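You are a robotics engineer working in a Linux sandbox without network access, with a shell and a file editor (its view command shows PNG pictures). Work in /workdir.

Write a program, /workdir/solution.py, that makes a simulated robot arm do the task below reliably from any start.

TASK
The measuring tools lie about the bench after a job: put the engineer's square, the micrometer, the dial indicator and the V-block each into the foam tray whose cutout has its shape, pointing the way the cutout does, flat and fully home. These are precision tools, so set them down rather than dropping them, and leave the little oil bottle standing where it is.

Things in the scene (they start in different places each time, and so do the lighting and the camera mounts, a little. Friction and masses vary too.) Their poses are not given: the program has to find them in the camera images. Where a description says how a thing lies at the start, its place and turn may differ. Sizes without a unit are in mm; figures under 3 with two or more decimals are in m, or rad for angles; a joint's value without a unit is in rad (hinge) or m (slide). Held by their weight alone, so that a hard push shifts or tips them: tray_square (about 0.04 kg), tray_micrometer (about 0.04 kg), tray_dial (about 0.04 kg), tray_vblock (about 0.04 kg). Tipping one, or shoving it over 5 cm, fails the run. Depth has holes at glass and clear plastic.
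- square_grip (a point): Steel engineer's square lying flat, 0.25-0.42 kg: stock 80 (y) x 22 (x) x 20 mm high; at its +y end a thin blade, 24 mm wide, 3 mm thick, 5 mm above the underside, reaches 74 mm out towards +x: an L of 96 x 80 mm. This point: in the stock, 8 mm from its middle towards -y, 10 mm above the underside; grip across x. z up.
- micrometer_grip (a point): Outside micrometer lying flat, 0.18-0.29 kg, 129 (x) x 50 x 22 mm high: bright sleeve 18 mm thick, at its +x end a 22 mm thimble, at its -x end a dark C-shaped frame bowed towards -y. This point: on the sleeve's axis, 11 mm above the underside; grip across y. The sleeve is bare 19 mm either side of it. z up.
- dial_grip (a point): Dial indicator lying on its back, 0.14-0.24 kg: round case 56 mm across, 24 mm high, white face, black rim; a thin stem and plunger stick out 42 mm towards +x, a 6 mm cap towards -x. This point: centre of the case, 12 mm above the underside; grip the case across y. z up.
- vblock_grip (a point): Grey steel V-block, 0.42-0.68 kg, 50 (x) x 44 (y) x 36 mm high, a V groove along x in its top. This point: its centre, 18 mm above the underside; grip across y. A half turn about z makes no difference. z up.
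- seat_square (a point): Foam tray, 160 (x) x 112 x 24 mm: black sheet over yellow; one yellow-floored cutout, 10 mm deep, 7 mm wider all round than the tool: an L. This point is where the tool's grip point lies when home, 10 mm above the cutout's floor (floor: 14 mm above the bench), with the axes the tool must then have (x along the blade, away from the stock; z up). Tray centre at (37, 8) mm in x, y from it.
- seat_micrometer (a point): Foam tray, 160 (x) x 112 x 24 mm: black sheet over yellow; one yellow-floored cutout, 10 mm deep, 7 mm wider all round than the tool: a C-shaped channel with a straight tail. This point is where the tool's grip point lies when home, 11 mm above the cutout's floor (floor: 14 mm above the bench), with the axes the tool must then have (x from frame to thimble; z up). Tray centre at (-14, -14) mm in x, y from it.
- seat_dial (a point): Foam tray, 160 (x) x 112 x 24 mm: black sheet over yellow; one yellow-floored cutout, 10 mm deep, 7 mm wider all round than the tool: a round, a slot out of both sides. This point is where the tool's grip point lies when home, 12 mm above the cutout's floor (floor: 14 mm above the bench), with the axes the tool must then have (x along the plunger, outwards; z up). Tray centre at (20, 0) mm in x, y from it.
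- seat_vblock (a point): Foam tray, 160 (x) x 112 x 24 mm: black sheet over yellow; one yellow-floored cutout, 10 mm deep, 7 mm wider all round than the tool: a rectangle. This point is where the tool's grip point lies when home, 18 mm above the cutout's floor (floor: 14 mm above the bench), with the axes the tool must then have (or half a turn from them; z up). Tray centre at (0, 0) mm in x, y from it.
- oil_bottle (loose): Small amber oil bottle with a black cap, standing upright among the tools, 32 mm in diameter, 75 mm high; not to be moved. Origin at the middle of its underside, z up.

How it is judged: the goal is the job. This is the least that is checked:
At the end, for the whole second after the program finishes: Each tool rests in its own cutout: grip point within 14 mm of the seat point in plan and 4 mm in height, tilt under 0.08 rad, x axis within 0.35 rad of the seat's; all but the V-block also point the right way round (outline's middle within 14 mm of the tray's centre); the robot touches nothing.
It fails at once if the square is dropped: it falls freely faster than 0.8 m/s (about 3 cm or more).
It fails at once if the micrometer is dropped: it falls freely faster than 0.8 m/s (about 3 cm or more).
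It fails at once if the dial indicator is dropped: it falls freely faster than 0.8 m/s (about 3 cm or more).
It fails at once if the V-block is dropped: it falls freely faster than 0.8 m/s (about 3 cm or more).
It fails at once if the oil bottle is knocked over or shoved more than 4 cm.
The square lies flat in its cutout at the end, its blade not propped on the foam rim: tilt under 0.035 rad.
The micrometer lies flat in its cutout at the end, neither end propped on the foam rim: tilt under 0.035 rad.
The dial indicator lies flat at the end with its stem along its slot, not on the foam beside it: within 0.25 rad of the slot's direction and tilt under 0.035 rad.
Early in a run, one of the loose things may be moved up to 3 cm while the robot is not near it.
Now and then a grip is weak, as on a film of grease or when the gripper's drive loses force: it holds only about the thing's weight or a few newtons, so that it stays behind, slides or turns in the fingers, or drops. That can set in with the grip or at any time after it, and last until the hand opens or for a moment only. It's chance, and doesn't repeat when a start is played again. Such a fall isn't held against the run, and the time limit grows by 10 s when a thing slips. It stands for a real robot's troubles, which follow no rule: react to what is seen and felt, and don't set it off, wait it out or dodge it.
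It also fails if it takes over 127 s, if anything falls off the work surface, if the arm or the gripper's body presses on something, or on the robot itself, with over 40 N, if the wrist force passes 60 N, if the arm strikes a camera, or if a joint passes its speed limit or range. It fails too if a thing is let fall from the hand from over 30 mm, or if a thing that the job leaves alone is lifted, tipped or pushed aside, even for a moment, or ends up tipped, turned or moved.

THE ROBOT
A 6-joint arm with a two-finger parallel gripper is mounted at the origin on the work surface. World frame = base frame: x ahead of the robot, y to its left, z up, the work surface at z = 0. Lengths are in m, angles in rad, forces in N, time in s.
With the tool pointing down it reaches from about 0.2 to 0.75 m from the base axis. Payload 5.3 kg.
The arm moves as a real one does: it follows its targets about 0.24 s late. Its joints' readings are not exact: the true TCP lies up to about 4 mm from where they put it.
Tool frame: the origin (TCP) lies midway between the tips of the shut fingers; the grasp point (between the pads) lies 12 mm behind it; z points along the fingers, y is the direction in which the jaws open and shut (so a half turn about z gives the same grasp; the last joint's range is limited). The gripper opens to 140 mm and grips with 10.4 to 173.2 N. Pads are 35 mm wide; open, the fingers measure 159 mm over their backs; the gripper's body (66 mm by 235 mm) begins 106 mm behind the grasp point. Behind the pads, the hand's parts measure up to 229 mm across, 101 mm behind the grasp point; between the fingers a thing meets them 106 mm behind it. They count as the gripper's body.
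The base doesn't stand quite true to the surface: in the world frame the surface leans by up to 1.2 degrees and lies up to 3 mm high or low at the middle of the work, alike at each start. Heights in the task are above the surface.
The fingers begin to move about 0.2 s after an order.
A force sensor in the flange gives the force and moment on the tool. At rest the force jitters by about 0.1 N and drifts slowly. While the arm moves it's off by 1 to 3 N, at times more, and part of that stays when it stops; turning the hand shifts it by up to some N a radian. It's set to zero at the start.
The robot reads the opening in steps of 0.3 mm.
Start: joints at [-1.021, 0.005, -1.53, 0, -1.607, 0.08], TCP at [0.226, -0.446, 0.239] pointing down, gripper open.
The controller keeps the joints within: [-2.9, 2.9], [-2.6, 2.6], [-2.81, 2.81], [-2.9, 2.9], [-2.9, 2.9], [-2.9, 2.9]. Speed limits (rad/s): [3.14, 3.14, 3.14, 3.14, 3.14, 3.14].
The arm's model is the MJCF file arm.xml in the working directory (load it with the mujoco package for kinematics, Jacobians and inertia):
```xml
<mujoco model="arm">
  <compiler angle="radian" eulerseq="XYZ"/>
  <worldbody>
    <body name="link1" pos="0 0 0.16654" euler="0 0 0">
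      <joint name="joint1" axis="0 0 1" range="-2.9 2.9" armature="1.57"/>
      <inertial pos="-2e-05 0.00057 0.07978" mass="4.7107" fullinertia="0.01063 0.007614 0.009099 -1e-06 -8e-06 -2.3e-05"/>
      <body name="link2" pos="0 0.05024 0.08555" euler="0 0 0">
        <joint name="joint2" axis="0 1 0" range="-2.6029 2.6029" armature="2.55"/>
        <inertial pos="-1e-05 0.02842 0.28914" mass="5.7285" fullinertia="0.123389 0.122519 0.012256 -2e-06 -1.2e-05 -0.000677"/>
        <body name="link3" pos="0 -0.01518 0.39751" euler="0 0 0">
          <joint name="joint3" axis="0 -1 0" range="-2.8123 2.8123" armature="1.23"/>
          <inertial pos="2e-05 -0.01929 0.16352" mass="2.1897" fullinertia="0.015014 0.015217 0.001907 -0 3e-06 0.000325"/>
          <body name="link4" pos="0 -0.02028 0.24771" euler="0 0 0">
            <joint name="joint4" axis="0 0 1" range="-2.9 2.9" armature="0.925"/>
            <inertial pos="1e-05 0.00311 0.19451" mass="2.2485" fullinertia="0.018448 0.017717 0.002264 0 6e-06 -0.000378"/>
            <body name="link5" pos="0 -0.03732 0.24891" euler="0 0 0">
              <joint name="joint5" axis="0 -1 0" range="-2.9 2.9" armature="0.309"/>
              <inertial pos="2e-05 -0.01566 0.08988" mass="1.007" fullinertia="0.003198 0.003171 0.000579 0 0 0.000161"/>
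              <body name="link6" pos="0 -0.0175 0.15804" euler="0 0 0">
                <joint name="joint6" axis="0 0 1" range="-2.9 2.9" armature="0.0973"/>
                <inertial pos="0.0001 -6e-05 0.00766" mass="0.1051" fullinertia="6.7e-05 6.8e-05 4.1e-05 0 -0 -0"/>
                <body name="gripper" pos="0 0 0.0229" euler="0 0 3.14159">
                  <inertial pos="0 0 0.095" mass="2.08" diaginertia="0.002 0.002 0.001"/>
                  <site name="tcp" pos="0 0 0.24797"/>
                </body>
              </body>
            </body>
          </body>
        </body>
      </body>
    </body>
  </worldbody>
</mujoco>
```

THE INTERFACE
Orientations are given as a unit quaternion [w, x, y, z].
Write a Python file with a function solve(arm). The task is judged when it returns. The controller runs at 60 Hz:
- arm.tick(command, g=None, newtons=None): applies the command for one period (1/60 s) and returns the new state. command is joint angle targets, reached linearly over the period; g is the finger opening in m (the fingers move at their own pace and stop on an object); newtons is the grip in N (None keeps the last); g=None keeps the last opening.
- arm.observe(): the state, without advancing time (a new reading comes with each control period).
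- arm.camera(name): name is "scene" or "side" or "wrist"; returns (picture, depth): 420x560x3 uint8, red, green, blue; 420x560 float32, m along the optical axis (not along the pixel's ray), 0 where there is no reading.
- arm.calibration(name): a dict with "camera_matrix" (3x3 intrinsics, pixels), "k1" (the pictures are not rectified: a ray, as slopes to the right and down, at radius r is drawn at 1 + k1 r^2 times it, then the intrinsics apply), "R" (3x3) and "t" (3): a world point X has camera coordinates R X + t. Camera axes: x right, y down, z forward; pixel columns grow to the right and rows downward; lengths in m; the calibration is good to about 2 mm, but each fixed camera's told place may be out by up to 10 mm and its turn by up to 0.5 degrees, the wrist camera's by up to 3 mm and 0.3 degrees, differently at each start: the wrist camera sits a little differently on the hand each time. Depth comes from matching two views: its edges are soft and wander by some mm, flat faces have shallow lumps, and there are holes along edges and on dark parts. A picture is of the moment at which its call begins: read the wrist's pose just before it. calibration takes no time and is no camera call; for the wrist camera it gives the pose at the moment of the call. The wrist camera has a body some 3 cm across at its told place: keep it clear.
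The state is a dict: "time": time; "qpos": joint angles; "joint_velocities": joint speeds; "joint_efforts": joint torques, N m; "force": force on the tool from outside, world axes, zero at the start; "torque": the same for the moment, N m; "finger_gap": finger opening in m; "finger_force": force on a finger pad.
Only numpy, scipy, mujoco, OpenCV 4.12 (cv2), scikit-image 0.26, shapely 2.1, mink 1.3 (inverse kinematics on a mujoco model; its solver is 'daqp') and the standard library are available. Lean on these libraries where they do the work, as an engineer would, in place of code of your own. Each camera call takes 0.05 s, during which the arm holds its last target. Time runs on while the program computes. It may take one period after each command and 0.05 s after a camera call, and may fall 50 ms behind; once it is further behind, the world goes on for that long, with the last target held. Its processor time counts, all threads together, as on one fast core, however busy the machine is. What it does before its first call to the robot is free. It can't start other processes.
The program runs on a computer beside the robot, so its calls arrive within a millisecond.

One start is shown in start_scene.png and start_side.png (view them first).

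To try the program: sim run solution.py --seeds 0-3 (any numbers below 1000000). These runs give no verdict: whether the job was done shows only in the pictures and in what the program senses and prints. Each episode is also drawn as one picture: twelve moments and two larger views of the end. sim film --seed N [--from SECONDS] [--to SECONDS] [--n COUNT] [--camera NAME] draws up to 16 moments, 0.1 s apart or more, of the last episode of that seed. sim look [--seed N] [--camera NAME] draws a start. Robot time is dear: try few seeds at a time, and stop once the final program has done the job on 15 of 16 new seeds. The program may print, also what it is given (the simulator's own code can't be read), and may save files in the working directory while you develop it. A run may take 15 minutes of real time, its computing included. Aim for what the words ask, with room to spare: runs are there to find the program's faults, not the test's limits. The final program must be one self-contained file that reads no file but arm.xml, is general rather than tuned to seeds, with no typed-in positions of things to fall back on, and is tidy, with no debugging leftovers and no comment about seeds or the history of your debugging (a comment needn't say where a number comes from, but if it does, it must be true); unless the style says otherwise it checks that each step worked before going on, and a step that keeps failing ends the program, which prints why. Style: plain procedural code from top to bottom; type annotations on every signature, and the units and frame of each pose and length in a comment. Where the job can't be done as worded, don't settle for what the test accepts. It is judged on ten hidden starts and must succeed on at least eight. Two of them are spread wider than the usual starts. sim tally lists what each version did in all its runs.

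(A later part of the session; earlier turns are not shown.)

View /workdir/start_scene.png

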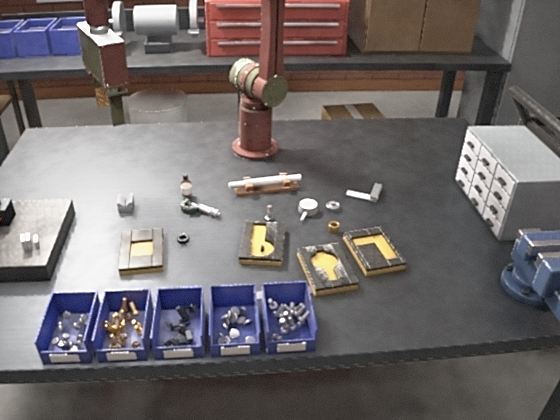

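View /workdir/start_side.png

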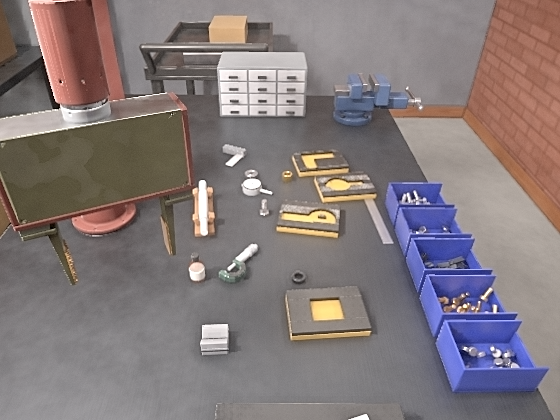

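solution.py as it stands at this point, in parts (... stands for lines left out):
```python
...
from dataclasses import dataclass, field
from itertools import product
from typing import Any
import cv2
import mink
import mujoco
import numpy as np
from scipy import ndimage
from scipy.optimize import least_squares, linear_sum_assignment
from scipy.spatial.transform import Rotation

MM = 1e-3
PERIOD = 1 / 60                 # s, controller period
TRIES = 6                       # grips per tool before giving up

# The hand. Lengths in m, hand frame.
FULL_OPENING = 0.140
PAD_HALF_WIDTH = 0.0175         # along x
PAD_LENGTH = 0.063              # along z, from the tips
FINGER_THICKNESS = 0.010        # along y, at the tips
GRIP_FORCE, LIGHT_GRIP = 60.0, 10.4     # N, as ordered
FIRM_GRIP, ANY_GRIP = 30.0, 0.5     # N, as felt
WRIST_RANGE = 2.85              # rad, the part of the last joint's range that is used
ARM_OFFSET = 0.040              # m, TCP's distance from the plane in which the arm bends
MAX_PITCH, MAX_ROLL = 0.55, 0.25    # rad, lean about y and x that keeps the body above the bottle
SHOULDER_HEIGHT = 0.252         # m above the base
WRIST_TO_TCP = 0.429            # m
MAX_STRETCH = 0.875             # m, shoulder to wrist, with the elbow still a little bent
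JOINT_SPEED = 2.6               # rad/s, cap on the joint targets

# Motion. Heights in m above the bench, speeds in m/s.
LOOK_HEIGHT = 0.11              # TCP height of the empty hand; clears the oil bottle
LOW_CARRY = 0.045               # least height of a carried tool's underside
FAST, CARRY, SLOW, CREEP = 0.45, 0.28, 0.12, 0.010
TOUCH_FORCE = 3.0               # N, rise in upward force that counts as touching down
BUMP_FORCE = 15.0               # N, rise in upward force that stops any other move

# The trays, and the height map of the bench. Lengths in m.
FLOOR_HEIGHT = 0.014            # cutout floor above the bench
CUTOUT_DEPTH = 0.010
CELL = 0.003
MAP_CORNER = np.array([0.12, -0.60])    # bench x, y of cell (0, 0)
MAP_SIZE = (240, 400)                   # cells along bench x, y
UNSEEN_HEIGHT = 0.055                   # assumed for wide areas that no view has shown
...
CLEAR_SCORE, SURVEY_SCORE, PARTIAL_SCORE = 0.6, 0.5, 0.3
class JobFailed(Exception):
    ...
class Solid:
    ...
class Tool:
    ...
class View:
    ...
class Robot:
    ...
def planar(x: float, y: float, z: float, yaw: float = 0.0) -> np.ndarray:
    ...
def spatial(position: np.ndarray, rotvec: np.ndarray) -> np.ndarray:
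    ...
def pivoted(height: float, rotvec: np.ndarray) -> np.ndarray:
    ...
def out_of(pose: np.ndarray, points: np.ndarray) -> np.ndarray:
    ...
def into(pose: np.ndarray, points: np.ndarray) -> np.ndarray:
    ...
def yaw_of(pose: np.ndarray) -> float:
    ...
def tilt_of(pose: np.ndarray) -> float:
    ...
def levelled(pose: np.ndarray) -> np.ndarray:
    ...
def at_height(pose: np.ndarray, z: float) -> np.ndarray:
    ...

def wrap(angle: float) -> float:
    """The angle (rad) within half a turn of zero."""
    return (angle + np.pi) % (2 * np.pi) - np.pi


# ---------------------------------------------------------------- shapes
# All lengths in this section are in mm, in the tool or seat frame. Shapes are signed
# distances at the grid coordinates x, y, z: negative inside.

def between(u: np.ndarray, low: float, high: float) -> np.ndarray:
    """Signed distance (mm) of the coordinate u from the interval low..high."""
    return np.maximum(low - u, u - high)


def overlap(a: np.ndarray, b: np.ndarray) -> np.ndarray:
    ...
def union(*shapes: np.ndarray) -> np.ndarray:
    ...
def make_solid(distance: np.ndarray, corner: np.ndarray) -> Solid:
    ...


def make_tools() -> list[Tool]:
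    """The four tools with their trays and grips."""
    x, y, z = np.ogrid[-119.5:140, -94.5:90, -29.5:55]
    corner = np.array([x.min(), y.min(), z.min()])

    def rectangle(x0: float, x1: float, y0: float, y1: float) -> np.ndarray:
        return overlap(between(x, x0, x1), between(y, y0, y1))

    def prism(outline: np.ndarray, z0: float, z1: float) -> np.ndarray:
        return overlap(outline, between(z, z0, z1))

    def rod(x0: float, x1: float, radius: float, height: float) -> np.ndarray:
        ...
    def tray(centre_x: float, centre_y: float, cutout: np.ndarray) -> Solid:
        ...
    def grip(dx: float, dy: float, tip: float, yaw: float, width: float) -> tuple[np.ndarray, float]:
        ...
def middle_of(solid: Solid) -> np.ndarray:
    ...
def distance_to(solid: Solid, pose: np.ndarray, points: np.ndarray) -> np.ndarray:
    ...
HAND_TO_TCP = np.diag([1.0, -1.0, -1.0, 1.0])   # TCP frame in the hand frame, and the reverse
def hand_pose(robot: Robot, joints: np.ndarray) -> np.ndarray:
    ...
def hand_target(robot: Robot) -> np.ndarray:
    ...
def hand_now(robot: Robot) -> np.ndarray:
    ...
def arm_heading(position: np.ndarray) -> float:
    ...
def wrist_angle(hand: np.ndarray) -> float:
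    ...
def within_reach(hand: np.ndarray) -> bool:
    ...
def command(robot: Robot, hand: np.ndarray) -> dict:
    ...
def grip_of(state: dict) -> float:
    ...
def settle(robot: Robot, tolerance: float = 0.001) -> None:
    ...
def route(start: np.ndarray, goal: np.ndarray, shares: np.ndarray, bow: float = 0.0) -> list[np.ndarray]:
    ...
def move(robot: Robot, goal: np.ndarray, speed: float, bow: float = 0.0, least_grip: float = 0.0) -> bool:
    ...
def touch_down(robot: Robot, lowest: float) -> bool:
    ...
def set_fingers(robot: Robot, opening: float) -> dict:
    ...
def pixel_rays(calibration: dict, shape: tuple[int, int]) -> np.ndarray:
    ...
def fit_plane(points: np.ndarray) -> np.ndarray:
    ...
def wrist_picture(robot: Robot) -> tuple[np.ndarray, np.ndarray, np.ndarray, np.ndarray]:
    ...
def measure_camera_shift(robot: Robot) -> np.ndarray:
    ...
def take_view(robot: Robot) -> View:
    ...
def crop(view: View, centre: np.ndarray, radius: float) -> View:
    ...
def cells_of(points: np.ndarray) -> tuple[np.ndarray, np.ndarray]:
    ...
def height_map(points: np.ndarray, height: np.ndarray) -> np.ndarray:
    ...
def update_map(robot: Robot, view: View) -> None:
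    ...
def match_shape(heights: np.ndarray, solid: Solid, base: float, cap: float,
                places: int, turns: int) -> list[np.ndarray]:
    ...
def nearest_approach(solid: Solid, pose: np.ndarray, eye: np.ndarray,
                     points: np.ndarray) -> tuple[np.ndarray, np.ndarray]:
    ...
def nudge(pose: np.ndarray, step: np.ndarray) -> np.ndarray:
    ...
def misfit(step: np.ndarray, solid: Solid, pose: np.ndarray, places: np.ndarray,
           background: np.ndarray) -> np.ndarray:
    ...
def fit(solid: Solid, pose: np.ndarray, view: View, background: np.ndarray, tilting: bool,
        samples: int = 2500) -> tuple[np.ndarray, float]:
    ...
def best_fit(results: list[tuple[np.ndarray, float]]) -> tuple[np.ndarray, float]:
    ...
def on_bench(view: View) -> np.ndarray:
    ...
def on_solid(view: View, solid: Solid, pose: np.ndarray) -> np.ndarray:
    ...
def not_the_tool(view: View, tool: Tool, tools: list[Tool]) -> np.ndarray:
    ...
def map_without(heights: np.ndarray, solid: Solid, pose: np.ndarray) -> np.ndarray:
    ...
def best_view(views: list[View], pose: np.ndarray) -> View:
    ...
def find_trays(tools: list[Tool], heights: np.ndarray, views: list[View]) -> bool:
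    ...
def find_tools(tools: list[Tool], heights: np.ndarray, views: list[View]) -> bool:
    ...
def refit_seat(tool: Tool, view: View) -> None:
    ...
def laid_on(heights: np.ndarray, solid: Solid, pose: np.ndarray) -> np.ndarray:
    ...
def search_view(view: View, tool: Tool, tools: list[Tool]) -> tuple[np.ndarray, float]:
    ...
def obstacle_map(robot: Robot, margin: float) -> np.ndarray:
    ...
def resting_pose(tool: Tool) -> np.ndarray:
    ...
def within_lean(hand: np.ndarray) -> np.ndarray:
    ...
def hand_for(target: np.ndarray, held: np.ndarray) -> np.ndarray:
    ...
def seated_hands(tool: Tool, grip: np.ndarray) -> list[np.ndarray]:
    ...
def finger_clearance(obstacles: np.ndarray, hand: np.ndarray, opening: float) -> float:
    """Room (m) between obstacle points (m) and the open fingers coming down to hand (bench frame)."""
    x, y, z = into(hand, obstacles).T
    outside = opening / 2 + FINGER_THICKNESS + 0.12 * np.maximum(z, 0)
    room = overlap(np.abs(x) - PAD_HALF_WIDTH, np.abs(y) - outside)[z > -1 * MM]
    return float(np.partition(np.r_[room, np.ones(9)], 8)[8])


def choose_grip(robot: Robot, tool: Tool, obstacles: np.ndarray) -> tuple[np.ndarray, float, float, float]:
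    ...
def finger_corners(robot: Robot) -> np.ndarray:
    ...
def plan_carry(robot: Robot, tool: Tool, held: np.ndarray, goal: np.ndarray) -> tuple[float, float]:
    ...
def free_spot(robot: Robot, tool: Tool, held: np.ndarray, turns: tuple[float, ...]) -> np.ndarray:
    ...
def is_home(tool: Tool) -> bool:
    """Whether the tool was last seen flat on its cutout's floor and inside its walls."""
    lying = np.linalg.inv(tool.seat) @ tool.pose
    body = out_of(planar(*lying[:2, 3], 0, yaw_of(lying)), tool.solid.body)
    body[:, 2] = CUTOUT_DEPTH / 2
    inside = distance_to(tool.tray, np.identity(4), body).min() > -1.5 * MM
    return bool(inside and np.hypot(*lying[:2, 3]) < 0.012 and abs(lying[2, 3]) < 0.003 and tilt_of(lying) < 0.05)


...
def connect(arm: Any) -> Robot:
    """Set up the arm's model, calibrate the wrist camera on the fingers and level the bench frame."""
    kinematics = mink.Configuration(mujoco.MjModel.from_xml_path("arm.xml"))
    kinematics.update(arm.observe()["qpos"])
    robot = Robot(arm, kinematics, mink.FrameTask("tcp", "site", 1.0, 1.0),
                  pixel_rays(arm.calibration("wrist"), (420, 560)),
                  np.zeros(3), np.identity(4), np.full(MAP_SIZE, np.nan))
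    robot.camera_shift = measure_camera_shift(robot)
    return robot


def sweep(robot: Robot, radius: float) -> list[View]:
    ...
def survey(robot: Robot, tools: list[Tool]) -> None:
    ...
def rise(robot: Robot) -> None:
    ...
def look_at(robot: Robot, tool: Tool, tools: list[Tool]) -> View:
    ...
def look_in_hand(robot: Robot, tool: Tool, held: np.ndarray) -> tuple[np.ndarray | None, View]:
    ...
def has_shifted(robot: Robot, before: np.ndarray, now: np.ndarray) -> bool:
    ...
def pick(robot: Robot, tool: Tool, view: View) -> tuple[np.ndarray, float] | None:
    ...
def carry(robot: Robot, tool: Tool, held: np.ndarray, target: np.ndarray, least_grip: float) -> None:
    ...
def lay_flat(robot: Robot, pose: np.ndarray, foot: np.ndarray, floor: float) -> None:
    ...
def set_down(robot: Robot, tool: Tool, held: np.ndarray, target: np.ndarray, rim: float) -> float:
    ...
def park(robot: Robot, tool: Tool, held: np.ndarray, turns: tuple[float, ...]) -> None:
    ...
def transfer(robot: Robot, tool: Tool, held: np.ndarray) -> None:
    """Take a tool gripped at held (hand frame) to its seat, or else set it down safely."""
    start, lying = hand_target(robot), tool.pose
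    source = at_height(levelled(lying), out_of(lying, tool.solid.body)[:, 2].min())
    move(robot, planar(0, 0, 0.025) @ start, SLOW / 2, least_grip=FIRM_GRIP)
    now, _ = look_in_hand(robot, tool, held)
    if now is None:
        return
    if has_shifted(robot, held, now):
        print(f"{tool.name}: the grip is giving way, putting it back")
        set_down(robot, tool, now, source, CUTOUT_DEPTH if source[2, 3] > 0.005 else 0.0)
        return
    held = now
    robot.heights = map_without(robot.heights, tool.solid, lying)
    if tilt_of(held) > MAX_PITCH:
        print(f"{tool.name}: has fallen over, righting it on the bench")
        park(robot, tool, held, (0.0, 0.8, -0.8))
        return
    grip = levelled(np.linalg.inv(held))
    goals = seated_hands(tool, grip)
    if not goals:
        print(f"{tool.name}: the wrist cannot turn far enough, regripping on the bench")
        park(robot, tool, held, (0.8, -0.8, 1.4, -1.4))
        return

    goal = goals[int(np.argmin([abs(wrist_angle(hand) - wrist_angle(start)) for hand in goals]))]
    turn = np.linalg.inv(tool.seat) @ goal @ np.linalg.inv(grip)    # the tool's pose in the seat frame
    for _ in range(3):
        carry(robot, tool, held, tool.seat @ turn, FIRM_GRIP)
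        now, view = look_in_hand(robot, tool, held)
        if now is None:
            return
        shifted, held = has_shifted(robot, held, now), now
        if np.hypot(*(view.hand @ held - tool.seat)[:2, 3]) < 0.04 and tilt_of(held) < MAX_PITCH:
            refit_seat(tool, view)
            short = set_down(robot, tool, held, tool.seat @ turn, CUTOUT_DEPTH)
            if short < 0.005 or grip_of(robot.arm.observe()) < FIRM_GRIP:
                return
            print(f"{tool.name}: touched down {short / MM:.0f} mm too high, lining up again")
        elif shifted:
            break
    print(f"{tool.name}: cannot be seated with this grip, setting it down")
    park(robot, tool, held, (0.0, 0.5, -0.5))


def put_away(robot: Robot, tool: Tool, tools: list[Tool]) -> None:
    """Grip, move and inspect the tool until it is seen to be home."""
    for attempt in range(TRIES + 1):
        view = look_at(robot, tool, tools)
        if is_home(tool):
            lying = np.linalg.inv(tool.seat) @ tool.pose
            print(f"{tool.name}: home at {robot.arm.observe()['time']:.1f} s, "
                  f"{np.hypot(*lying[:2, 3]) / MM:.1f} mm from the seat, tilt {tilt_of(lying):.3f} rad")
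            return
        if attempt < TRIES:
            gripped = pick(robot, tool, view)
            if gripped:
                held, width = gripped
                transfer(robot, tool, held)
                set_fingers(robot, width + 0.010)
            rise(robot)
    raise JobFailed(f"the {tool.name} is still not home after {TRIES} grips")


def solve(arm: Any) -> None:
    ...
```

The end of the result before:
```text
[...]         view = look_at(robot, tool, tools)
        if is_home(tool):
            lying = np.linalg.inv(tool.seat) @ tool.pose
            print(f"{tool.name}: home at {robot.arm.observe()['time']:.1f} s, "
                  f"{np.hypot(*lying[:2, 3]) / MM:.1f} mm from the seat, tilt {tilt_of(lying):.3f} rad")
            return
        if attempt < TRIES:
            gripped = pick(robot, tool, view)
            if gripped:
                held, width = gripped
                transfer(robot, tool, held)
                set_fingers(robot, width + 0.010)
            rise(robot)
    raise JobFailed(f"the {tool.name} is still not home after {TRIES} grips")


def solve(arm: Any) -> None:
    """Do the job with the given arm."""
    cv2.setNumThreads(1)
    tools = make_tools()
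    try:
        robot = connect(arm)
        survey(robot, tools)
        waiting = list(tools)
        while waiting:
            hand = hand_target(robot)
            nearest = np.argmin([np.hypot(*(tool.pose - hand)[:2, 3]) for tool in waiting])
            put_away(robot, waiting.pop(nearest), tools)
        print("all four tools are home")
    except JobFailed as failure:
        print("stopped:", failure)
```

```bash
cd /workdir; python - <<'E'
exec(open('dev/ed.py').read())
section("# The hand. Lengths","# Motion. Heights",'''# The hand. Lengths in m, hand frame.
FULL_OPENING = 0.140
PAD_HALF_WIDTH = 0.0175         # along x
PAD_LENGTH = 0.063              # along z, from the tips
FINGER_THICKNESS = 0.010        # along y, at the tips
FINGER_TAPER = 0.12             # growth in thickness per length along z, rounded up
GRIP_FORCE = 60.0               # N, ordered for carrying
LIGHT_GRIP = 10.4               # N, ordered to let a tool turn between the pads
FIRM_GRIP = 30.0                # N, a felt grip below this is failing
ANY_GRIP = 0.5                  # N, a felt grip below this holds nothing
MAX_PITCH = 0.55                # rad, lean about y that keeps the hand's body above the bottle
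MAX_ROLL = 0.25                 # rad, the same about x

# The arm.
WRIST_RANGE = 2.85              # rad, the part of the last joint's range that is used
JOINT_SPEED = 2.6               # rad/s, cap on the joint targets
ARM_OFFSET = 0.040              # m, TCP's distance from the plane in which the arm bends
SHOULDER_HEIGHT = 0.252         # m above the base
WRIST_TO_TCP = 0.429            # m
MAX_STRETCH = 0.875             # m, shoulder to wrist, with the elbow still a little bent

''')
rep("FINGER_THICKNESS + 0.12 * np","FINGER_THICKNESS + FINGER_TAPER * np")
rep("    return float(np.partition(np.r_[room, np.ones(9)], 8)[8])","    return float(np.partition(np.r_[room, np.ones(9)], 8)[8])   # the ninth nearest: skips stray pixels")
rep("Set up the arm's model, calibrate the wrist camera on the fingers and level the bench frame.","Set up the arm's model and calibrate the wrist camera on the open fingers.")
rep("    body = out_of(planar(*lying[:2, 3], 0, yaw_of(lying)), tool.solid.body)","    body = out_of(levelled(lying), tool.solid.body)")
rep("    lying = np.linalg.inv(tool.seat) @ tool.pose\n    body","    lying = np.linalg.inv(tool.seat) @ tool.pose    # tool frame in seat frame\n    body")
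rep("            lying = np.linalg.inv(tool.seat) @ tool.pose\n","            lying = np.linalg.inv(tool.seat) @ tool.pose    # tool frame in seat frame\n")
rep("    start, lying = hand_target(robot), tool.pose\n","    start, lying = hand_target(robot), tool.pose    # bench frame\n")
rep("""    def rectangle(x0: float, x1: float, y0: float, y1: float) -> np.ndarray:
""","""    def rectangle(x0: float, x1: float, y0: float, y1: float) -> np.ndarray:
""")
rep("# All lengths in this section are in mm, in the tool or seat frame. Shapes are signed\n# distances at the grid coordinates x, y, z: negative inside.","# The shapes are drawn in mm, in the tool or seat frame, as signed distances at the grid\n# coordinates x, y, z: negative inside. Sizes the task does not give were read off depth pictures.")
save()
E
grep -o "^def [a-z_]*" solution.py | sort | uniq -d; sed -n '/^# -* poses/,/^# -* planning/p' solution.py
```

```text
# ---------------------------------------------------------------- poses

def planar(x: float, y: float, z: float, yaw: float = 0.0) -> np.ndarray:
    """Pose at x, y, z (m), turned by yaw (rad) about z, in the caller's frame."""
    c, s = np.cos(yaw), np.sin(yaw)
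    return np.array([[c, -s, 0, x], [s, c, 0, y], [0, 0, 1, z], [0, 0, 0, 1.0]])


def spatial(position: np.ndarray, rotvec: np.ndarray) -> np.ndarray:
    """Pose from a position (m) and a rotation vector (rad), in the caller's frame."""
    pose = planar(*position)
    pose[:3, :3] = Rotation.from_rotvec(rotvec).as_matrix()
    return pose


def pivoted(height: float, rotvec: np.ndarray) -> np.ndarray:
    """Pose turned by a rotation vector (rad) about the point height (m) up the caller's z axis."""
    return spatial(np.array([0, 0, height]), rotvec) @ planar(0, 0, -height)


def out_of(pose: np.ndarray, points: np.ndarray) -> np.ndarray:
    """Points (m) in the pose's own frame, taken to its parent frame."""
    return points @ pose[:3, :3].T + pose[:3, 3]


def into(pose: np.ndarray, points: np.ndarray) -> np.ndarray:
    """Points (m) in the pose's parent frame, taken to its own frame."""
    return (points - pose[:3, 3]) @ pose[:3, :3]


def yaw_of(pose: np.ndarray) -> float:
    """Turn (rad) about the parent frame's z that is left when the tilt is taken out."""
    return float(np.arctan2(pose[1, 0] - pose[0, 1], pose[0, 0] + pose[1, 1]))


def tilt_of(pose: np.ndarray) -> float:
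    """Angle (rad) between the pose's z and its parent frame's z."""
    return float(np.arccos(np.clip(pose[2, 2], -1, 1)))


def levelled(pose: np.ndarray) -> np.ndarray:
    """The pose, in the same frame, without its tilt."""
    return planar(*pose[:3, 3], yaw_of(pose))


def at_height(pose: np.ndarray, z: float) -> np.ndarray:
    """The pose (bench frame) moved straight up or down to height z (m)."""
    return planar(0, 0, z - pose[2, 3]) @ pose


def wrap(angle: float) -> float:
    """The angle (rad) within half a turn of zero."""
    return (angle + np.pi) % (2 * np.pi) - np.pi


# ---------------------------------------------------------------- shapes
# The shapes are drawn in mm, in the tool or seat frame, as signed distances at the grid
# coordinates x, y, z: negative inside. Sizes the task does not give were read off depth pictures.

def between(u: np.ndarray, low: float, high: float) -> np.ndarray:
    """Signed distance (mm) of the coordinate u from the interval low..high."""
    return np.maximum(low - u, u - high)


def overlap(a: np.ndarray, b: np.ndarray) -> np.ndarray:
    """Signed distance (mm) to the common part of two shapes that meet at right angles."""
    return np.minimum(np.maximum(a, b), 0) + np.hypot(np.maximum(a, 0), np.maximum(b, 0))


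def union(*shapes: np.ndarray) -> np.ndarray:
    """Signed distance (mm) to the shapes taken together."""
    return np.min(np.broadcast_arrays(*shapes), axis=0)


def make_solid(distance: np.ndarray, corner: np.ndarray) -> Solid:
    """A Solid (m) from signed distances (mm) on a 1 mm grid that begins at corner (mm)."""
    inside = distance < 0
    i, j = np.nonzero(inside.any(axis=2))
    k = inside.shape[2] - 0.5 - inside[i, j, ::-1].argmax(axis=1)
    body = 3 * np.argwhere(inside[::3, ::3, ::3])
    return Solid(distance * MM, corner * MM, (np.c_[i, j, k] + corner) * MM, (body + corner) * MM)


def make_tools() -> list[Tool]:
    """The four tools with their trays and grips."""
    x, y, z = np.ogrid[-119.5:140, -94.5:90, -29.5:55]
    corner = np.array([x.min(), y.min(), z.min()])

    def rectangle(x0: float, x1: float, y0: float, y1: float) -> np.ndarray:
        return overlap(between(x, x0, x1), between(y, y0, y1))

    def prism(outline: np.ndarray, z0: float, z1: float) -> np.ndarray:
        return overlap(outline, between(z, z0, z1))

    def rod(x0: float, x1: float, radius: float, height: float) -> np.ndarray:
        return overlap(np.hypot(y, z - height) - radius, between(x, x0, x1))

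    def tray(centre_x: float, centre_y: float, cutout: np.ndarray) -> Solid:
        outline = rectangle(centre_x - 80, centre_x + 80, centre_y - 56, centre_y + 56)
        block = prism(outline, -FLOOR_HEIGHT / MM, CUTOUT_DEPTH / MM)
        return make_solid(np.maximum(block, -overlap(cutout, -z)), corner)

    def grip(dx: float, dy: float, tip: float, yaw: float, width: float) -> tuple[np.ndarray, float]:
        return planar(dx * MM, dy * MM, tip * MM, yaw), width * MM

    # The fingers are too thick for the cutouts, so their tips are held about as high above a
    # tool's underside as a cutout is deep.
    square = Tool(
        "square",
        make_solid(union(prism(rectangle(-11, 11, -32, 48), 0, 20),
                         prism(rectangle(0, 85, 24, 48), 5, 8)), corner),
        tray(37, 8, union(rectangle(-18, 18, -39, 55), rectangle(-18, 92, 17, 55))),
        [grip(0, dy, 11, np.pi / 2, 22) for dy in (4, -2, -8, -14, -20)] + [grip(0, 8, 11, 0, 80)])

    bow = np.abs(np.hypot(x + 48.5, np.minimum(y + 9.5, 0)) - 24.5) - 5
    micrometer = Tool(
        "micrometer",
        make_solid(union(prism(overlap(bow, y - 5), 2, 20.5), prism(overlap(bow, y + 17), 0, 22.5),
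                         rod(-19, 20, 9, 11), rod(19, 42, 11, 11), rod(40, 51, 6, 11),
                         rod(-50, -19, 3.5, 11), rod(-70, -61, 3.5, 11)), corner),
        tray(-14, -14, union(overlap(bow - 7, y - 12), rectangle(-80, 0, -11, 12),
                             rectangle(-24, 58, -18, 18))),
        [grip(0, 0, 10, 0, 18), grip(20, 0, 10, 0, 22), grip(34, 0, 10, 0, 22)])

    case = np.hypot(x, y) - 28
    dial = Tool(
        "dial indicator",
        make_solid(union(prism(case, 0, 24), rod(-34, 48, 4, 9), rod(40, 70, 3, 9)), corner),
        tray(20, 0, union(case - 7, rectangle(-41, 77, -11, 11))),
        [grip(0, 0, 11.5, yaw, 56) for yaw in (0, 0.25, -0.25, 0.5, -0.5, 0.75, -0.75)])

    groove = (z - 21.5 - np.abs(y)) / np.sqrt(2)
    vblock = Tool(
        "V-block",
        make_solid(np.maximum(prism(rectangle(-25, 25, -22, 22), 0, 36), groove), corner),
        tray(0, 0, rectangle(-32, 32, -29, 29)),
        [grip(0, 0, 12, 0, 44), grip(0, 0, 12, np.pi / 2, 50)],
        turns=(0.0, np.pi),
        tumbles=tuple(pivoted(18 * MM, np.pi / 2 * np.array(quarters))
                      for quarters in ((1, 0, 0), (-1, 0, 0), (0, 1, 0), (0, -1, 0), (2, 0, 0))))
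    return [vblock, dial, square, micrometer]


def middle_of(solid: Solid) -> np.ndarray:
    """Middle (m, own frame, z = 0) of the solid's outline."""
    return (solid.top.min(axis=0) + solid.top.max(axis=0)) / 2 * [1, 1, 0]


def distance_to(solid: Solid, pose: np.ndarray, points: np.ndarray) -> np.ndarray:
    """Signed distance (m) of points (m) from the solid at pose, both in the bench frame."""
    nodes = (into(pose, points.reshape(-1, 3)) - solid.corner) / MM
    found = ndimage.map_coordinates(solid.distance, nodes.T, order=1, mode="nearest")
    return found.reshape(points.shape[:-1])


# ---------------------------------------------------------------- motion

HAND_TO_TCP = np.diag([1.0, -1.0, -1.0, 1.0])   # TCP frame in the hand frame, and the reverse


def hand_pose(robot: Robot, joints: np.ndarray) -> np.ndarray:
    """Hand pose (bench frame) at the joint angles (rad)."""
    model = robot.kinematics.model
    data = mujoco.MjData(model)
    data.qpos[:] = joints
    mujoco.mj_kinematics(model, data)
    tcp = planar(*data.site("tcp").xpos)
    tcp[:3, :3] = data.site("tcp").xmat.reshape(3, 3)
    return np.linalg.inv(robot.bench) @ tcp @ HAND_TO_TCP


def hand_target(robot: Robot) -> np.ndarray:
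    """Hand pose (bench frame) that was last commanded."""
    return hand_pose(robot, robot.kinematics.q)


def hand_now(robot: Robot) -> np.ndarray:
    """Hand pose (bench frame) by the joints' readings."""
    return hand_pose(robot, robot.arm.observe()["qpos"])


def arm_heading(position: np.ndarray) -> float:
    """The first joint's angle (rad) with the hand pointing down at position (m, bench frame)."""
    return float(np.arctan2(position[1], position[0]) + np.arcsin(ARM_OFFSET / np.hypot(*position[:2])))


def wrist_angle(hand: np.ndarray) -> float:
    """The last joint's angle (rad) at a hand pose (bench frame) that points about down."""
    return wrap(arm_heading(hand[:3, 3]) - yaw_of(hand))


def within_reach(hand: np.ndarray) -> bool:
    """Whether the arm reaches a hand pose (bench frame) without straightening or folding up."""
    wrist = out_of(hand, np.array([0, 0, WRIST_TO_TCP])) - [0, 0, SHOULDER_HEIGHT]
    return bool(np.linalg.norm(wrist) < MAX_STRETCH and np.hypot(*wrist[:2]) > 0.12)


def command(robot: Robot, hand: np.ndarray) -> dict:
    """Send the joint targets for a nearby hand pose (bench frame); return the new state."""
    if not within_reach(hand):
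        raise JobFailed("the hand would have to go out of the arm's reach")
    before = robot.kinematics.q
    robot.task.set_target(mink.SE3.from_matrix(robot.bench @ hand @ HAND_TO_TCP))
    for _ in range(2):
        step = mink.solve_ik(robot.kinematics, [robot.task], 1.0, "daqp", damping=1e-5)
        robot.kinematics.integrate_inplace(step, 1.0)
    change = robot.kinematics.q - before
    ticks = int(np.abs(change).max() / (JOINT_SPEED * PERIOD)) + 1
    for i in range(1, ticks + 1):
        state = robot.arm.tick(before + change * i / ticks)
    return state


def grip_of(state: dict) -> float:
    """The force (N) with which the pads press on a thing; zero if they only press on each other."""
    return float(state["finger_force"]) if state["finger_gap"] > 4 * MM else 0.0


def settle(robot: Robot, tolerance: float = 0.001) -> None:
    """Wait, a second at most, until the joints are within tolerance (rad) of their targets."""
    for _ in range(60):
        if np.abs(robot.arm.tick(robot.kinematics.q)["qpos"] - robot.kinematics.q).max() < tolerance:
            return


def route(start: np.ndarray, goal: np.ndarray, shares: np.ndarray, bow: float = 0.0) -> list[np.ndarray]:
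    """Hand poses (bench frame) at shares (0..1) of the way, which bows to the left by bow (m)."""
    line = goal[:3, 3] - start[:3, 3]
    left = np.array([-line[1], line[0], 0]) / (np.hypot(*line[:2]) + 1e-9)
    tilts = [Rotation.from_matrix(planar(0, 0, 0, -yaw_of(end))[:3, :3] @ end[:3, :3]).as_rotvec()
             for end in (start, goal)]
    wrists = wrist_angle(start), wrist_angle(goal)
    poses = []
    for u in shares:
        position = start[:3, 3] + u * line + 4 * u * (1 - u) * bow * left
        yaw = arm_heading(position) - ((1 - u) * wrists[0] + u * wrists[1])
        poses.append(planar(*position, yaw) @ spatial(np.zeros(3), (1 - u) * tilts[0] + u * tilts[1]))
    return poses


def move(robot: Robot, goal: np.ndarray, speed: float, bow: float = 0.0, least_grip: float = 0.0) -> bool:
    """Move the hand smoothly to goal (bench frame) at a mean speed (m/s), bowing by bow (m).

    Stops and returns False on a bump, or when the grip falls below least_grip (N).
    """
    start = hand_target(robot)
    length = np.hypot(np.linalg.norm(goal[:3, 3] - start[:3, 3]), 2.3 * bow)
    turn = max(abs(wrist_angle(goal) - wrist_angle(start)), 3 * np.linalg.norm(goal[:3, 2] - start[:3, 2]))
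    ticks = int((0.3 + max(length / speed, turn / 1.6)) / PERIOD)
    u = np.arange(1, ticks + 1) / ticks
    rest = robot.arm.observe()["force"][2]
    for hand in route(start, goal, u ** 3 * (10 - 15 * u + 6 * u ** 2), bow):
        state = command(robot, hand)
        bumped = state["force"][2] - rest > BUMP_FORCE
        if bumped or grip_of(state) < least_grip:
            # The arm trails its targets: keep it from sinking any further.
            command(robot, at_height(hand, max(hand[2, 3], hand_now(robot)[2, 3] + bumped * MM)))
            return False
    return True


def touch_down(robot: Robot, lowest: float) -> bool:
    """Creep down until something is touched (True) or the TCP is at height lowest (m, bench frame)."""
    hand = hand_target(robot)
    forces = [robot.arm.tick(robot.kinematics.q)["force"][2] for _ in range(4)]
    z, lingered = hand[2, 3], 0
    while lingered < 18:
        z = max(z - CREEP * PERIOD, lowest)
        lingered += z == lowest
        forces.append(command(robot, at_height(hand, z))["force"][2])
        if forces[-1] - np.median(forces[-45:]) > TOUCH_FORCE:
            command(robot, at_height(hand, hand_now(robot)[2, 3] + 0.3 * MM))
            return True
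    return False


def set_fingers(robot: Robot, opening: float) -> dict:
    """Order a finger opening (m), wait until the fingers have stopped, and return the state."""
    gaps = []
    for i in range(120):
        state = robot.arm.tick(robot.kinematics.q, opening, GRIP_FORCE)
        gaps.append(state["finger_gap"])
        if i > 20 and np.ptp(gaps[-6:]) < 0.4 * MM:
            break
    return state


# ---------------------------------------------------------------- seeing

def pixel_rays(calibration: dict, shape: tuple[int, int]) -> np.ndarray:
    """Each pixel's ray at unit depth, camera frame, with the lens distortion taken out."""
    pixels = np.indices(shape)[::-1].reshape(2, -1).T.astype(float)
    lens = np.array([calibration["k1"], 0, 0, 0])
    slopes = cv2.undistortPoints(pixels[:, None], np.asarray(calibration["camera_matrix"]), lens)
    return np.dstack([slopes.reshape(*shape, 2), np.ones(shape)])


def fit_plane(points: np.ndarray) -> np.ndarray:
    """a, b, c of the bench's plane z = a x + b y + c in the points' (m) nearly level frame."""
    terms = np.c_[points[:, :2], np.ones(len(points))]
    plane = np.array([0, 0, np.percentile(points[:, 2], 25)])
    for band in (0.010, 0.006, 0.004, 0.002, 0.002):
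        near = np.abs(points[:, 2] - terms @ plane) < band
        plane = np.linalg.lstsq(terms[near], points[near, 2], rcond=None)[0]
    return plane


def wrist_picture(robot: Robot) -> tuple[np.ndarray, np.ndarray, np.ndarray, np.ndarray]:
    """Depth (m), each pixel's point and the camera's place (m, hand frame), hand pose (bench frame)."""
    hand = hand_now(robot)
    calibration = robot.arm.calibration("wrist")
    depth = robot.arm.camera("wrist")[1]
    world_to_camera = planar(*calibration["t"])
    world_to_camera[:3, :3] = calibration["R"]
    camera = planar(*robot.camera_shift) @ np.linalg.inv(world_to_camera @ robot.bench @ hand)
    return depth, out_of(camera, robot.rays * depth[..., None]), camera[:3, 3], hand


def measure_camera_shift(robot: Robot) -> np.ndarray:
    """Correction (m, hand frame) to the wrist camera's place, from how it sees the open pads."""
    depth, points, _, _ = wrist_picture(robot)
    half_gap = robot.arm.observe()["finger_gap"] / 2
    x, y, z = points[depth > 0].T
    beside_pad = (z > 0.015) & (z < 0.050)
    on_face = beside_pad & (np.abs(x) < 0.010) & (np.abs(np.abs(y) - half_gap) < 0.007)
    middle = (np.median(y[on_face & (y > 0)]) + np.median(y[on_face & (y < 0)])) / 2
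    behind_face = np.abs(y - middle) - half_gap
    on_edge = beside_pad & (np.abs(x - PAD_HALF_WIDTH) < 0.007) & (np.abs(behind_face - 0.006) < 0.003)
    on_end = (np.abs(x) < 0.010) & (np.abs(z - PAD_LENGTH) < 0.007) & (np.abs(behind_face - 0.0015) < 0.0006)
    shift = np.array([PAD_HALF_WIDTH - np.median(x[on_edge]), -middle, PAD_LENGTH - np.median(z[on_end])])
    if not np.linalg.norm(shift) < 0.008:
        raise JobFailed("the wrist camera does not see the finger pads where they should be")
    return shift


def take_view(robot: Robot) -> View:
    """Take a wrist depth picture and blank out the hand."""
    half_gap = robot.arm.observe()["finger_gap"] / 2
    depth, local, eye, hand = wrist_picture(robot)
    x, y, z = np.moveaxis(local, -1, 0)
    fingers = (np.abs(x) < PAD_HALF_WIDTH + 2 * MM) & (z > 0) & (np.abs(np.abs(y) - half_gap - 0.010) < 0.011)
    own = ((depth > 0) & (fingers | (z > 0.055))).astype(np.uint8)
    own = cv2.dilate(cv2.medianBlur(own, 3), np.ones((9, 9), np.uint8))
    keep = (depth > 0) & (own == 0)
    points = out_of(hand, local[keep])
    plane = fit_plane(points[::23])
    pixel = robot.rays[0, 1, 0] - robot.rays[0, 0, 0]
    return View(points, points[:, 2] - points[:, :2] @ plane[:2] - plane[2],
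                (depth[keep] * pixel) ** 2, out_of(hand, eye), hand)


def crop(view: View, centre: np.ndarray, radius: float) -> View:
    """The part of a view within radius (m) in plan of centre (m, bench frame)."""
    keep = np.hypot(*(view.points[:, :2] - centre[:2]).T) < radius
    return View(view.points[keep], view.height[keep], view.area[keep], view.eye, view.hand)


def cells_of(points: np.ndarray) -> tuple[np.ndarray, np.ndarray]:
    """Map cell indices of points (m, bench frame); those off the map go to its border."""
    cells = np.clip(np.rint((points[..., :2] - MAP_CORNER) / CELL), 0, np.array(MAP_SIZE) - 1).astype(int)
    return cells[..., 0], cells[..., 1]


def height_map(points: np.ndarray, height: np.ndarray) -> np.ndarray:
    """Mean height (m) per map cell of points (m, bench frame); NaN where there are none."""
    index = np.ravel_multi_index(cells_of(points), MAP_SIZE)
    count = np.bincount(index, minlength=np.prod(MAP_SIZE))
    total = np.bincount(index, height, minlength=np.prod(MAP_SIZE))
    return (total / np.where(count > 0, count, np.nan)).reshape(MAP_SIZE)


def update_map(robot: Robot, view: View) -> None:
    """Overwrite the map with what a view shows."""
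    seen = height_map(view.points, view.height)
    robot.heights = np.where(np.isnan(seen), robot.heights, seen)


def match_shape(heights: np.ndarray, solid: Solid, base: float, cap: float,
                places: int, turns: int) -> list[np.ndarray]:
    """Rough level poses (bench frame) of a solid in a height map (m) cut off at cap (m).

    The solid's origin is base (m) high. Gives the best few turns at each of the best few places.
    """
    rows, columns = (np.flatnonzero((heights > 0.005).any(axis=axis)) for axis in (1, 0))
    if not len(rows):
        return []
    middle = middle_of(solid)
    reach = int(np.hypot(*(solid.top - middle)[:, :2].T).max() / CELL) + 4
    image = np.clip(np.nan_to_num(heights), 0, cap).astype(np.float32)
    image = np.pad(image[rows[0]:rows[-1] + 1, columns[0]:columns[-1] + 1], reach)
    tops = np.minimum(solid.top[:, 2] + base, cap) * (MM / CELL) ** 2
    yaws = np.radians(np.arange(0, 360, 12))
    costs = []
    for yaw in yaws:
        cells = np.rint(out_of(planar(0, 0, 0, yaw), solid.top - middle)[:, :2] / CELL).astype(int) + reach
        template = np.zeros((2 * reach + 1,) * 2, np.float32)
        np.add.at(template, tuple(cells.T), tops)
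        mask = cv2.dilate((template > 0).astype(np.float32), np.ones((5, 5), np.uint8))
        costs.append(cv2.matchTemplate(image, template, cv2.TM_SQDIFF, mask=mask)
                     - cv2.matchTemplate(image, template, cv2.TM_CCORR))
    costs = np.array(costs)
    poses = []
    apart = int(0.7 * reach)
    for _ in range(places):
        _, i, j = np.unravel_index(costs.argmin(), costs.shape)
        i, j = max(i - apart, 0), max(j - apart, 0)
        patch = costs[:, i:i + 2 * apart + 1, j:j + 2 * apart + 1]
        for _ in range(turns):
            k, di, dj = np.unravel_index(patch.argmin(), patch.shape)
            x, y = MAP_CORNER + CELL * np.array([rows[0] + i + di, columns[0] + j + dj])
            poses.append(planar(x, y, base, yaws[k]) @ planar(*-middle))
            patch[np.arange(k - 2, k + 3) % len(yaws)] = np.inf
        patch[:] = np.inf
    return poses


def nearest_approach(solid: Solid, pose: np.ndarray, eye: np.ndarray,
                     points: np.ndarray) -> tuple[np.ndarray, np.ndarray]:
    """Where each line of sight from eye to a point comes nearest to, or deepest into, the solid.

    Returns those places and their signed distances; all in m, bench frame. Judging lines of
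    sight, not points, keeps the smeared depth behind an edge from pulling a fit aside.
    """
    z = out_of(pose, solid.body[::5])[:, 2]
    levels = np.linspace(z.min() - 3 * MM, z.max() + 5 * MM, 12)
    shares = np.minimum((eye[2] - levels) / (eye[2] - points[:, 2:]), 1)
    samples = eye + shares[..., None] * (points - eye)[:, None]
    distances = distance_to(solid, pose, samples)
    best = np.arange(len(points)), distances.argmin(axis=1)
    return samples[best], distances[best]


def nudge(pose: np.ndarray, step: np.ndarray) -> np.ndarray:
    """The pose moved in its own frame by x, y, z, turn about z and optional turns about x, y.

    Shifts are in mm; turns are in mm of arc at a radius of 50 mm.
    """
    tilt = step[4:] if len(step) > 4 else (0, 0)
    return pose @ spatial(step[:3] * MM, np.array([*tilt, step[3]]) / 50)


def misfit(step: np.ndarray, solid: Solid, pose: np.ndarray, places: np.ndarray,
           background: np.ndarray) -> np.ndarray:
    """Residuals (mm) of places (m, bench frame) for a nudged pose; background need only stay outside."""
    distance = distance_to(solid, nudge(pose, step), places) / MM
    return np.r_[np.where(background, np.minimum(distance, 0), distance), 0.05 * step]


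def fit(solid: Solid, pose: np.ndarray, view: View, background: np.ndarray, tilting: bool,
        samples: int = 2500) -> tuple[np.ndarray, float]:
    """Refine a solid's pose (bench frame) against a view whose background points are flagged.

    The score is the share of the solid's plan area that the view confirms, less twice the
    share that it sees through.
    """
    sighted = view.eye + (view.points - view.eye) * np.minimum(
        (view.eye[2] - pose[2, 3]) / (view.eye[2] - view.points[:, 2:]), 1)
    near = np.flatnonzero(distance_to(solid, pose, sighted) < 0.016)
    if len(near) < 50:
        return pose, 0.0
    points, background, area = view.points[near], background[near], view.area[near]
    chosen = np.random.default_rng(0).permutation(len(near))[:samples]
    for gate in (16, 10, 6, 4, 3):      # mm
        places, distance = nearest_approach(solid, pose, view.eye, points[chosen])
        use = distance < gate * MM
        step = least_squares(misfit, np.zeros(6 if tilting else 4), loss="cauchy", f_scale=gate / 3, x_scale=3.0,
                             max_nfev=5, args=(solid, pose, places[use], background[chosen][use])).x
        pose = nudge(pose, step)
    confirmed = (np.abs(distance_to(solid, pose, points)) < 2 * MM) & ~background
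    seen_through = nearest_approach(solid, pose, view.eye, points)[1] < -2 * MM
    return pose, float((area[confirmed].sum() - 2 * area[seen_through].sum()) / (len(solid.top) * MM ** 2))


def best_fit(results: list[tuple[np.ndarray, float]]) -> tuple[np.ndarray, float]:
    """The pose (bench frame) and score of the highest-scoring fit."""
    return results[int(np.argmax([score for _, score in results]))]


def on_bench(view: View) -> np.ndarray:
    """Flags for the points of a view that belong to the work surface."""
    return view.height < 3 * MM


def on_solid(view: View, solid: Solid, pose: np.ndarray) -> np.ndarray:
    """Flags for the raised points of a view that belong to the solid at pose (bench frame)."""
    flags = ~on_bench(view) & (np.hypot(*(view.points[:, :2] - pose[:2, 3]).T) < 0.15)
    distance = np.full(len(flags), np.inf)
    distance[flags] = distance_to(solid, pose, view.points[flags])
    smeared = (distance > 2.5 * MM) & (distance < 0.016)
    distance[smeared] = nearest_approach(solid, pose, view.eye, view.points[smeared])[1]
    return distance <= 2.5 * MM


def not_the_tool(view: View, tool: Tool, tools: list[Tool]) -> np.ndarray:
    """Flags for the points of a view that belong to the bench, a tray or another tool."""
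    flags = on_bench(view)
    for other in tools:
        flags |= on_solid(view, other.tray, other.seat)
        if other is not tool:
            flags |= on_solid(view, other.solid, other.pose)
    return flags


def map_without(heights: np.ndarray, solid: Solid, pose: np.ndarray) -> np.ndarray:
    """The height map (m) with the solid at pose (bench frame) and its smeared edges rubbed out."""
    covered = np.zeros(MAP_SIZE, bool)
    covered[cells_of(out_of(pose, solid.top))] = True
    top = out_of(pose, solid.top)[:, 2].max()
    return np.where(ndimage.binary_dilation(covered, iterations=4) & ~(heights > top + 4 * MM), 0, heights)


def best_view(views: list[View], pose: np.ndarray) -> View:
    """The crop round pose (bench frame) from the view that shows most of it, nearest to straight down."""
    away = np.array([np.hypot(*(view.eye - pose[:3, 3])[:2]) for view in views])
    nearest = np.argsort(away)[:len(views) // 2]
    crops = [crop(views[i], pose[:3, 3], 0.15) for i in nearest]
    shown = [crop(part, pose[:3, 3], 0.08).area.sum() for part in crops]
    return crops[int(np.argmax(shown * (1 - 0.4 * away[nearest])))]


def find_trays(tools: list[Tool], heights: np.ndarray, views: list[View]) -> bool:
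    """Find the trays in the height map (m), tell them apart by their cutouts and set each seat."""
    first = tools[0].tray
    outlines = [seat @ planar(*middle_of(first)) for seat in match_shape(heights, first, FLOOR_HEIGHT, 0.06, 4, 1)]
    seats, scores = {}, np.zeros((len(tools), len(outlines)))
    for j, outline in enumerate(outlines):
        view = best_view(views, outline)
        for i, tool in enumerate(tools):
            starts = [outline @ planar(0, 0, 0, turn) @ planar(*-middle_of(tool.tray))
                      for turn in (0, np.pi)]
            seats[i, j], scores[i, j] = best_fit([fit(tool.tray, start, view, on_bench(view), False, 600)
                                                  for start in starts])
    pairs = linear_sum_assignment(scores, maximize=True)
    for i, j in zip(*pairs):
        tools[i].seat = seats[i, j]
    print("tray fit scores:", scores[pairs].round(2))
    return len(outlines) == len(tools) and scores[pairs].min() > CLEAR_SCORE


def find_tools(tools: list[Tool], heights: np.ndarray, views: list[View]) -> bool:
    """Find the tools lying on the bench in the height map (m) and set each pose."""
    for tool in tools:
        heights = map_without(heights, tool.tray, tool.seat)
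    scores = []
    for tool in tools:
        results = []
        for start in match_shape(heights, tool.solid, 0.0, 0.06, 3, 1):
            view = best_view(views, start)
            pose, score = fit(tool.solid, start, view, on_bench(view), False, 600)
            results.append((pose, score if abs(pose[2, 3]) < 0.006 else 0.0))
        tool.pose, score = best_fit(results)
        scores.append(score)
    print("tool fit scores:", np.round(scores, 2))
    return min(scores) > SURVEY_SCORE


def refit_seat(tool: Tool, view: View) -> None:
    """Update the tool's seat from a view that shows at least part of its tray."""
    seat, score = fit(tool.tray, tool.seat, view, on_bench(view), False)
    if score < PARTIAL_SCORE:
        starts = [planar(*step, 0) @ tool.seat for step in product((-0.02, 0, 0.02), repeat=2)]     # m
        seat, score = best_fit([fit(tool.tray, start, view, on_bench(view), False, 800) for start in starts])
    if score > PARTIAL_SCORE:
        tool.seat = seat


def laid_on(heights: np.ndarray, solid: Solid, pose: np.ndarray) -> np.ndarray:
    """The pose (bench frame) raised or lowered until the solid's top is at the map's height (m)."""
    body = out_of(pose, solid.body)
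    return planar(0, 0, np.percentile(np.nan_to_num(heights[cells_of(body)]), 85) - body[:, 2].max()) @ pose


def search_view(view: View, tool: Tool, tools: list[Tool]) -> tuple[np.ndarray, float]:
    """The tool's best pose (bench frame) and score in a view, whatever it may be lying on."""
    background = not_the_tool(view, tool, tools)
    heights = height_map(view.points, np.where(background, 0, view.height))
    matches = match_shape(heights, tool.solid, 0.0, 0.007, 3, 2)
    starts = [tool.pose] + [laid_on(heights, tool.solid, match) for match in matches]
    results = [fit(tool.solid, start, view, background, True, 500) for start in starts]
    if best_fit(results)[1] < 0.85:
        for match, yaw, tumble in product(matches[:3], (0, np.pi / 2), tool.tumbles):
            start = laid_on(heights, tool.solid, match @ planar(0, 0, 0, yaw) @ tumble)
            results.append(fit(tool.solid, start, view, background, True, 500))
    return fit(tool.solid, best_fit(results)[0], view, background, True)


# ---------------------------------------------------------------- planning
```

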